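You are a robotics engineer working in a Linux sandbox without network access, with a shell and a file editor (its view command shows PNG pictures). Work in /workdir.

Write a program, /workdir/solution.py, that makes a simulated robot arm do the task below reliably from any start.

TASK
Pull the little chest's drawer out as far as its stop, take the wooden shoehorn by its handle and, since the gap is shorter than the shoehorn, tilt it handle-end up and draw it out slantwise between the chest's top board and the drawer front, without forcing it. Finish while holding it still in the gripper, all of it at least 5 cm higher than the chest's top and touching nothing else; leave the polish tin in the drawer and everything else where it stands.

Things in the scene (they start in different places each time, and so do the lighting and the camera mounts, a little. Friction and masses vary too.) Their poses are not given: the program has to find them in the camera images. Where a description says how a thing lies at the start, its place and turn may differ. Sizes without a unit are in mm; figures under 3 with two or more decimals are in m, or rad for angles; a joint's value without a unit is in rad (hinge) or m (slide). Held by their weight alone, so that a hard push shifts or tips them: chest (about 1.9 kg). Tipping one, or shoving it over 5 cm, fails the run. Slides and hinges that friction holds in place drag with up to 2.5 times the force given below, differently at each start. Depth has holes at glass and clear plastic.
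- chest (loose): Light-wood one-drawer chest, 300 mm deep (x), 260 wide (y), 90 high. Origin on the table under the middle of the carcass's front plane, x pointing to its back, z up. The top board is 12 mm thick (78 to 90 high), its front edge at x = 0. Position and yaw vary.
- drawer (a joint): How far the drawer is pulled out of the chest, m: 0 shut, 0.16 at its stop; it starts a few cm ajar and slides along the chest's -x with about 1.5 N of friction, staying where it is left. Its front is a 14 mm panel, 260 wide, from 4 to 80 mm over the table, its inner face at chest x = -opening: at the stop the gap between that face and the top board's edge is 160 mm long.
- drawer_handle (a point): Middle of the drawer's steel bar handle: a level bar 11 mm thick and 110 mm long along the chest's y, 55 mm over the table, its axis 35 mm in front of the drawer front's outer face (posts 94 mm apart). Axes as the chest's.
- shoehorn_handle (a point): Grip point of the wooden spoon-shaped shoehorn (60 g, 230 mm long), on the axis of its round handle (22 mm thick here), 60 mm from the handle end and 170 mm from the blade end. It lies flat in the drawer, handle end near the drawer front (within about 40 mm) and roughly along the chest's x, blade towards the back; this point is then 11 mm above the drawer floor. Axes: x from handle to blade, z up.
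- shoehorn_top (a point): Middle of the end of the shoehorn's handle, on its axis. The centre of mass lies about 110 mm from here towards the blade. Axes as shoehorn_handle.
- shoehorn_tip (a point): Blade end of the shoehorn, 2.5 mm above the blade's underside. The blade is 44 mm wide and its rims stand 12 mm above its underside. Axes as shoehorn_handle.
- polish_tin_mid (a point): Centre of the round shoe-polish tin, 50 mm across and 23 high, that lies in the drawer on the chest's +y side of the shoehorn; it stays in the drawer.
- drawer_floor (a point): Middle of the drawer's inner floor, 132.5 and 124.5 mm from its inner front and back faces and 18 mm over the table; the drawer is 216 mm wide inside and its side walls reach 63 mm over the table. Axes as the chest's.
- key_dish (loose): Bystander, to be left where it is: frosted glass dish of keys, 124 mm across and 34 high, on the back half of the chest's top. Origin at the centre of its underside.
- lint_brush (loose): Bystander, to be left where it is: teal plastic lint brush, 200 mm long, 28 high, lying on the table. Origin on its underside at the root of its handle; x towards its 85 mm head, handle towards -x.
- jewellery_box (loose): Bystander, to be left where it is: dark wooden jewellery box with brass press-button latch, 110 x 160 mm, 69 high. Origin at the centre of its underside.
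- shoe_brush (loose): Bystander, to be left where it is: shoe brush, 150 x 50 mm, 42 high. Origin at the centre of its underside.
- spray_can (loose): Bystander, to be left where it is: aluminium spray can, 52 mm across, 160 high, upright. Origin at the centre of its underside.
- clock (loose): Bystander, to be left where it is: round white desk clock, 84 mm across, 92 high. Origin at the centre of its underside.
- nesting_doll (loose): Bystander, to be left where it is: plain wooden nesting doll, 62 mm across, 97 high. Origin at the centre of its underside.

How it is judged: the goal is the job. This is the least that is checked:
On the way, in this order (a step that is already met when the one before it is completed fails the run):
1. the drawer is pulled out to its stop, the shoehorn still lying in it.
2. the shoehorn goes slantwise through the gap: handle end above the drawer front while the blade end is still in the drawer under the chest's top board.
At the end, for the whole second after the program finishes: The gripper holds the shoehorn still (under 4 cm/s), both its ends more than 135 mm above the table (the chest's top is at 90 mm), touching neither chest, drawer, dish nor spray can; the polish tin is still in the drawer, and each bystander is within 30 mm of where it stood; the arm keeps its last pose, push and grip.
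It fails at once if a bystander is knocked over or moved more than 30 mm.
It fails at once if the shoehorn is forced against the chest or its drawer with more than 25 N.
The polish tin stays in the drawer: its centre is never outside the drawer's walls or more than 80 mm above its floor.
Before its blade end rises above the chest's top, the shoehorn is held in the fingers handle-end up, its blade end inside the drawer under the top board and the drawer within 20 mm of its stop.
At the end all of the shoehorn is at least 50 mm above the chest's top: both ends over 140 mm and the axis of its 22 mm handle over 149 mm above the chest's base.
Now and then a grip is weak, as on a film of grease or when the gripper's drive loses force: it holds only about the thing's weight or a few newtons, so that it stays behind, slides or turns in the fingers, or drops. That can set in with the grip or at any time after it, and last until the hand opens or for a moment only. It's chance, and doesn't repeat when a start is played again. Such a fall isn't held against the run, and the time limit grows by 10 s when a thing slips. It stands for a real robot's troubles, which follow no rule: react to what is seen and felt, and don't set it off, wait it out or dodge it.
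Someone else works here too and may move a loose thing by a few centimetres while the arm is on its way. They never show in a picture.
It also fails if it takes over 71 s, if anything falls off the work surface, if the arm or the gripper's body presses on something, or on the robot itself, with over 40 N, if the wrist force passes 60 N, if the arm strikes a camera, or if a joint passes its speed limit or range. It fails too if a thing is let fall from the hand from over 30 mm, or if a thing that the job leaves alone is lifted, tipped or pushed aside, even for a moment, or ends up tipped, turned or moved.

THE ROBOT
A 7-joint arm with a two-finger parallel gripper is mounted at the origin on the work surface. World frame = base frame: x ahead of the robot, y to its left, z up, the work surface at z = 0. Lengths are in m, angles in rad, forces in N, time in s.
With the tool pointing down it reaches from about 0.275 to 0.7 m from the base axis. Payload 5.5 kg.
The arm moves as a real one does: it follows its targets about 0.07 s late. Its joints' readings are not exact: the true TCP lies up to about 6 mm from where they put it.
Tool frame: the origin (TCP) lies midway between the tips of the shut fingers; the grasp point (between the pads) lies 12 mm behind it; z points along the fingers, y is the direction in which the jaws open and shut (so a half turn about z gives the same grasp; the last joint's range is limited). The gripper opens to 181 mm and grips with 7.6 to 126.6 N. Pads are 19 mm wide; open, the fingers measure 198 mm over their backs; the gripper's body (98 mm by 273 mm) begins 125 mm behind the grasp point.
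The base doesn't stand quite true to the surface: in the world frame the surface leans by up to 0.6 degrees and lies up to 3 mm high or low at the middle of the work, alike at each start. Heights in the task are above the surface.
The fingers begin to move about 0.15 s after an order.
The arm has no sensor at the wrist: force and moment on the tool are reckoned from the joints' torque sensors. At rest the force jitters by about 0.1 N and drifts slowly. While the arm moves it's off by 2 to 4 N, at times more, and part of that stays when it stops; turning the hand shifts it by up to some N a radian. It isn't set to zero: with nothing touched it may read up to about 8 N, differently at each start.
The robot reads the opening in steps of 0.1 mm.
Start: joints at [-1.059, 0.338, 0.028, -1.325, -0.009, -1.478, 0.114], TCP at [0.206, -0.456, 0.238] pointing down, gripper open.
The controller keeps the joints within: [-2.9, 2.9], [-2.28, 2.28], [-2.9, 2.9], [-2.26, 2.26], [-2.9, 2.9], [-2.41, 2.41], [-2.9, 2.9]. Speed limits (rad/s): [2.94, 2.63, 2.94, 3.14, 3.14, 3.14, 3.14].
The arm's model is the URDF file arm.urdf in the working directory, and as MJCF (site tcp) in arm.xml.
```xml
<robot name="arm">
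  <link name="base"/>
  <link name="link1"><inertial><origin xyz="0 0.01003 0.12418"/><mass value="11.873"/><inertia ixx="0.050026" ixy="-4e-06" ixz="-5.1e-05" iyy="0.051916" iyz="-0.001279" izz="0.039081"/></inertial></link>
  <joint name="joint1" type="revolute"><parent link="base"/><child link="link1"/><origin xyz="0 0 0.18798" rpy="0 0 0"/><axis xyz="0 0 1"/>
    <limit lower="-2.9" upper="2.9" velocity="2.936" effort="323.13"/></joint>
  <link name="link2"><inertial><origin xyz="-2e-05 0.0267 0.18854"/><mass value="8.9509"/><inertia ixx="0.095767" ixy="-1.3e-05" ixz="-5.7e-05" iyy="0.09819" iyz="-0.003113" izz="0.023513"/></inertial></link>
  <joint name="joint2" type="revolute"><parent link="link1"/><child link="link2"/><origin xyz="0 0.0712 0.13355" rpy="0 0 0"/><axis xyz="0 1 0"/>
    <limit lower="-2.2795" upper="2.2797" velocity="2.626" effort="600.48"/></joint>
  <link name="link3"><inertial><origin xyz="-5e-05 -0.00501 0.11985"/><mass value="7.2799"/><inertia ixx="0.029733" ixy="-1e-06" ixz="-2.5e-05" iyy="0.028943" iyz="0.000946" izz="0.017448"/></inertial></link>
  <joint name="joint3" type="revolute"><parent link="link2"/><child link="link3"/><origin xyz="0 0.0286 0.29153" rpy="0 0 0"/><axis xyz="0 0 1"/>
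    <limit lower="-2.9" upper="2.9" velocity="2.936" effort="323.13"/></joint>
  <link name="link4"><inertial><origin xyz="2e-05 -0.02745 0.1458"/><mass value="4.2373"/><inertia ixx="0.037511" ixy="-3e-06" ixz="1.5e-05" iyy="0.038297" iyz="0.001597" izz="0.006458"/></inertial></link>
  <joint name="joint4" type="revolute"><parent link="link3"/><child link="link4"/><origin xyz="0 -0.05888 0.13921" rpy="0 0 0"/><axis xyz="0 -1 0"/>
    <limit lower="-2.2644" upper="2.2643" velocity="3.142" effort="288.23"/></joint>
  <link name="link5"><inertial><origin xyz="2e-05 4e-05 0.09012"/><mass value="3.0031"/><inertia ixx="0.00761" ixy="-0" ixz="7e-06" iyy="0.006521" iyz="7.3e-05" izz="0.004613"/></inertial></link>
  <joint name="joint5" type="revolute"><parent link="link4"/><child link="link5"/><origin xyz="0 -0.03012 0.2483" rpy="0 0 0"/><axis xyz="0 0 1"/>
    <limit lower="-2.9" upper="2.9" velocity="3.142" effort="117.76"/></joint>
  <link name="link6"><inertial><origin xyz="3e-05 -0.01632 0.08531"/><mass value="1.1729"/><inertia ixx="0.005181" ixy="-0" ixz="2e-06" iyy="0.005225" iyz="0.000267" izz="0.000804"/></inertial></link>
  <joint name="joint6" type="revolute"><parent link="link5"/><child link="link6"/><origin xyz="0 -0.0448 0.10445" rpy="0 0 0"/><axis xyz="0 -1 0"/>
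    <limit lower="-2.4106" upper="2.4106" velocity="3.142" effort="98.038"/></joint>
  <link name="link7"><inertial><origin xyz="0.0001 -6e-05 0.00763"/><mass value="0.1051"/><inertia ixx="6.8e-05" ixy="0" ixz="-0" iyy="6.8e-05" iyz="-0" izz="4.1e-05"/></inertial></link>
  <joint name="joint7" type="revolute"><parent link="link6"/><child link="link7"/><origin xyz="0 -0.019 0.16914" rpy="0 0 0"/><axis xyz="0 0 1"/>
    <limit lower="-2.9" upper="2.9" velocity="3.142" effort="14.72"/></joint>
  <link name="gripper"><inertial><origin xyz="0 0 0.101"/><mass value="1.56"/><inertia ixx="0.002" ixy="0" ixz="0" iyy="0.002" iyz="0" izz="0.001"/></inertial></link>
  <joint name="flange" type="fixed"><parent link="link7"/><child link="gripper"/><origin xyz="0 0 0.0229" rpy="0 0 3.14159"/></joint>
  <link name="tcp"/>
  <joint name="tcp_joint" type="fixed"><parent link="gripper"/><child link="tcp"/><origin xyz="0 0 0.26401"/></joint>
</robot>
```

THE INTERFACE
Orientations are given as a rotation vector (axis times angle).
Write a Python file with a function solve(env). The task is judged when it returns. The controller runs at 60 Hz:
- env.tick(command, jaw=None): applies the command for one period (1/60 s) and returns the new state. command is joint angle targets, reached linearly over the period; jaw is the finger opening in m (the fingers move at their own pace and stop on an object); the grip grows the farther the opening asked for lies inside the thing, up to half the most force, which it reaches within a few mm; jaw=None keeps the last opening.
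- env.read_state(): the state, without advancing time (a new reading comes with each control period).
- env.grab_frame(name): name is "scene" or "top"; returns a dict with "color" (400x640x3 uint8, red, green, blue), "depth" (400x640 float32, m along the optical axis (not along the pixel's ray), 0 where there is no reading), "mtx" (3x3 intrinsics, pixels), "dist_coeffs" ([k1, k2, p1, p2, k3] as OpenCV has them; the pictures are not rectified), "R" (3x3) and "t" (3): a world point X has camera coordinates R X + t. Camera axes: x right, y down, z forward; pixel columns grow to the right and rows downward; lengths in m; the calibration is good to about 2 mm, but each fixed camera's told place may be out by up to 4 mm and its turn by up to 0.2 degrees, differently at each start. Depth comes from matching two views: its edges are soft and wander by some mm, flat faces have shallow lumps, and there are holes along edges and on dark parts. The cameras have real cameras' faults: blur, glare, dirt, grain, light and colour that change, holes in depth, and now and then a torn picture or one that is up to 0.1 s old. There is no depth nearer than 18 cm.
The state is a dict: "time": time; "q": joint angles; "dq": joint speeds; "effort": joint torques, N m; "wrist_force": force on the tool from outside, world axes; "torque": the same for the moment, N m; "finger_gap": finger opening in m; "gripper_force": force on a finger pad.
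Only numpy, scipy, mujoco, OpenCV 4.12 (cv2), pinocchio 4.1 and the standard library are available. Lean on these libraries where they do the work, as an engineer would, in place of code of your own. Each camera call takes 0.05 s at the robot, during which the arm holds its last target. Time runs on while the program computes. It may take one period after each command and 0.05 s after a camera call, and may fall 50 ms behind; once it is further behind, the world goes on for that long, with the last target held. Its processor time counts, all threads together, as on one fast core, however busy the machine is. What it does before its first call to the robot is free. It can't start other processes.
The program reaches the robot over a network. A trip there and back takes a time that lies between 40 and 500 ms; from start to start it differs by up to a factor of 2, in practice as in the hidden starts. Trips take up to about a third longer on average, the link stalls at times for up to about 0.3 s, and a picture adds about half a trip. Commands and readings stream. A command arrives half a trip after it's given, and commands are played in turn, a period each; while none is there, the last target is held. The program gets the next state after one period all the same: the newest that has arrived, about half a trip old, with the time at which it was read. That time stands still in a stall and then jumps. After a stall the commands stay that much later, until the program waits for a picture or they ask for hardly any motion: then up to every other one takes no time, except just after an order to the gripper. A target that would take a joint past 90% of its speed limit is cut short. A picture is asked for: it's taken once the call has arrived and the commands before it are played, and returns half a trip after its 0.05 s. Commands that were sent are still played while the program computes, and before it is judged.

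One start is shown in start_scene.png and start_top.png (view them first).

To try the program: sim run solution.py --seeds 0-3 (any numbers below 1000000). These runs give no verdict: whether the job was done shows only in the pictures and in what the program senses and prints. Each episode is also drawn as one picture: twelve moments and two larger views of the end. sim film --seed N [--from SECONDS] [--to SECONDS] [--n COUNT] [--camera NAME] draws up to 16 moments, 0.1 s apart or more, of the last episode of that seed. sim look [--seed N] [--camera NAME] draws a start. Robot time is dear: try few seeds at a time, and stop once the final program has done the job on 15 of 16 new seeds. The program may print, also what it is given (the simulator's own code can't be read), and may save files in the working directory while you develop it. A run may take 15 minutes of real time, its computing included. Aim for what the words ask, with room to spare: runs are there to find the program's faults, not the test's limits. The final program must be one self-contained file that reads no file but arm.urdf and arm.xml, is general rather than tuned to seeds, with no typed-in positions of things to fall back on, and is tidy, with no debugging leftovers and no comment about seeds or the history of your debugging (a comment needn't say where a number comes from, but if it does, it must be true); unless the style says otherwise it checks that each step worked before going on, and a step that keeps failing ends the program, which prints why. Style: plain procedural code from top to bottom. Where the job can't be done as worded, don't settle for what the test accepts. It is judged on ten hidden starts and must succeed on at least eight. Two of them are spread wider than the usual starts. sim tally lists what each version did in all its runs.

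View /workdir/start_scene.png

View /workdir/start_top.png

```bash
cd /workdir; ls -la; cat arm.xml; sim --help; nproc; python3 -V
```

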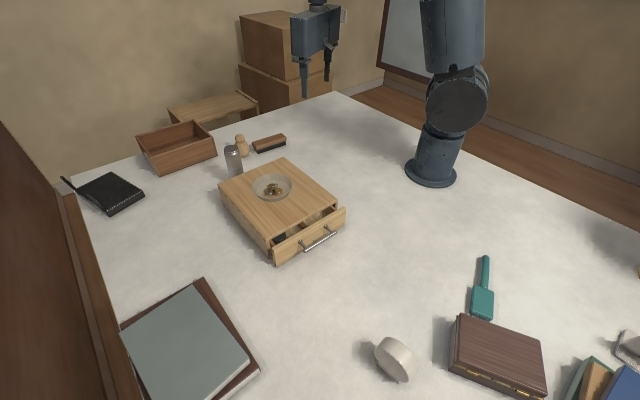

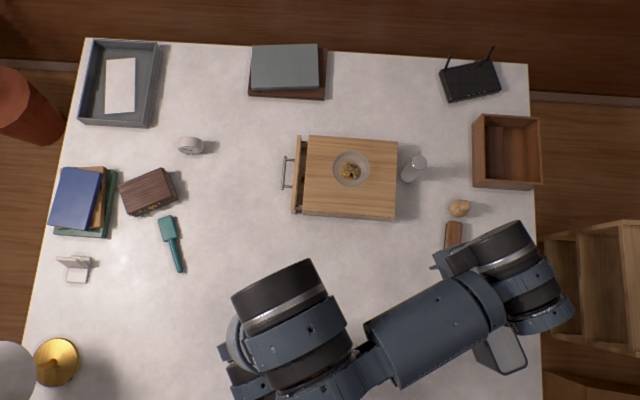

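```text
total 564
drwxr-xr-x  3 agent agent   4096 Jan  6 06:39 .
drwxr-xr-x 23 root  root    4096 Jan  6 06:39 ..
-rw-r--r--  1 agent agent   3493 Jan  1  1970 arm.urdf
-rw-r--r--  1 agent agent   2426 Jan  1  1970 arm.xml
drwxr-xr-x  2 agent agent   4096 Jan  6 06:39 pics
-rw-r--r--  1 agent agent 278554 Jan  1  1970 start_scene.png
-rw-r--r--  1 agent agent 273916 Jan  1  1970 start_top.png
<mujoco model="arm">
  <compiler angle="radian" eulerseq="XYZ"/>
  <worldbody>
    <body name="link1" pos="0 0 0.18798" euler="0 0 0">
      <joint name="joint1" axis="0 0 1" range="-2.9 2.9" armature="12.3"/>
      <inertial pos="0 0.01003 0.12418" mass="11.873" fullinertia="0.050026 0.051916 0.039081 -4e-06 -5.1e-05 -0.001279"/>
      <body name="link2" pos="0 0.0712 0.13355" euler="0 0 0">
        <joint name="joint2" axis="0 1 0" range="-2.2795 2.2797" armature="33.9"/>
        <inertial pos="-2e-05 0.0267 0.18854" mass="8.9509" fullinertia="0.095767 0.09819 0.023513 -1.3e-05 -5.7e-05 -0.003113"/>
        <body name="link3" pos="0 0.0286 0.29153" euler="0 0 0">
          <joint name="joint3" axis="0 0 1" range="-2.9 2.9" armature="11.5"/>
          <inertial pos="-5e-05 -0.00501 0.11985" mass="7.2799" fullinertia="0.029733 0.028943 0.017448 -1e-06 -2.5e-05 0.000946"/>
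          <body name="link4" pos="0 -0.05888 0.13921" euler="0 0 0">
            <joint name="joint4" axis="0 -1 0" range="-2.2644 2.2643" armature="6.8"/>
            <inertial pos="2e-05 -0.02745 0.1458" mass="4.2373" fullinertia="0.037511 0.038297 0.006458 -3e-06 1.5e-05 0.001597"/>
            <body name="link5" pos="0 -0.03012 0.2483" euler="0 0 0">
              <joint name="joint5" axis="0 0 1" range="-2.9 2.9" armature="0.751"/>
              <inertial pos="2e-05 4e-05 0.09012" mass="3.0031" fullinertia="0.00761 0.006521 0.004613 -0 7e-06 7.3e-05"/>
              <body name="link6" pos="0 -0.0448 0.10445" euler="0 0 0">
                <joint name="joint6" axis="0 -1 0" range="-2.4106 2.4106" armature="0.694"/>
                <inertial pos="3e-05 -0.01632 0.08531" mass="1.1729" fullinertia="0.005181 0.005225 0.000804 -0 2e-06 0.000267"/>
                <body name="link7" pos="0 -0.019 0.16914" euler="0 0 0">
                  <joint name="joint7" axis="0 0 1" range="-2.9 2.9" armature="0.0962"/>
                  <inertial pos="0.0001 -6e-05 0.00763" mass="0.1051" fullinertia="6.8e-05 6.8e-05 4.1e-05 0 -0 -0"/>
                  <body name="gripper" pos="0 0 0.0229" euler="0 0 3.14159">
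                    <inertial pos="0 0 0.101" mass="1.56" diaginertia="0.002 0.002 0.001"/>
                    <site name="tcp" pos="0 0 0.26401"/>
                  </body>
                </body>
              </body>
            </body>
          </body>
        </body>
      </body>
    </body>
  </worldbody>
</mujoco>usage: sim [-h] {run,look,film,tally} ...

positional arguments:
  {run,look,film,tally}

options:
  -h, --help            show this help message and exit
4
Python 3.13.15
```

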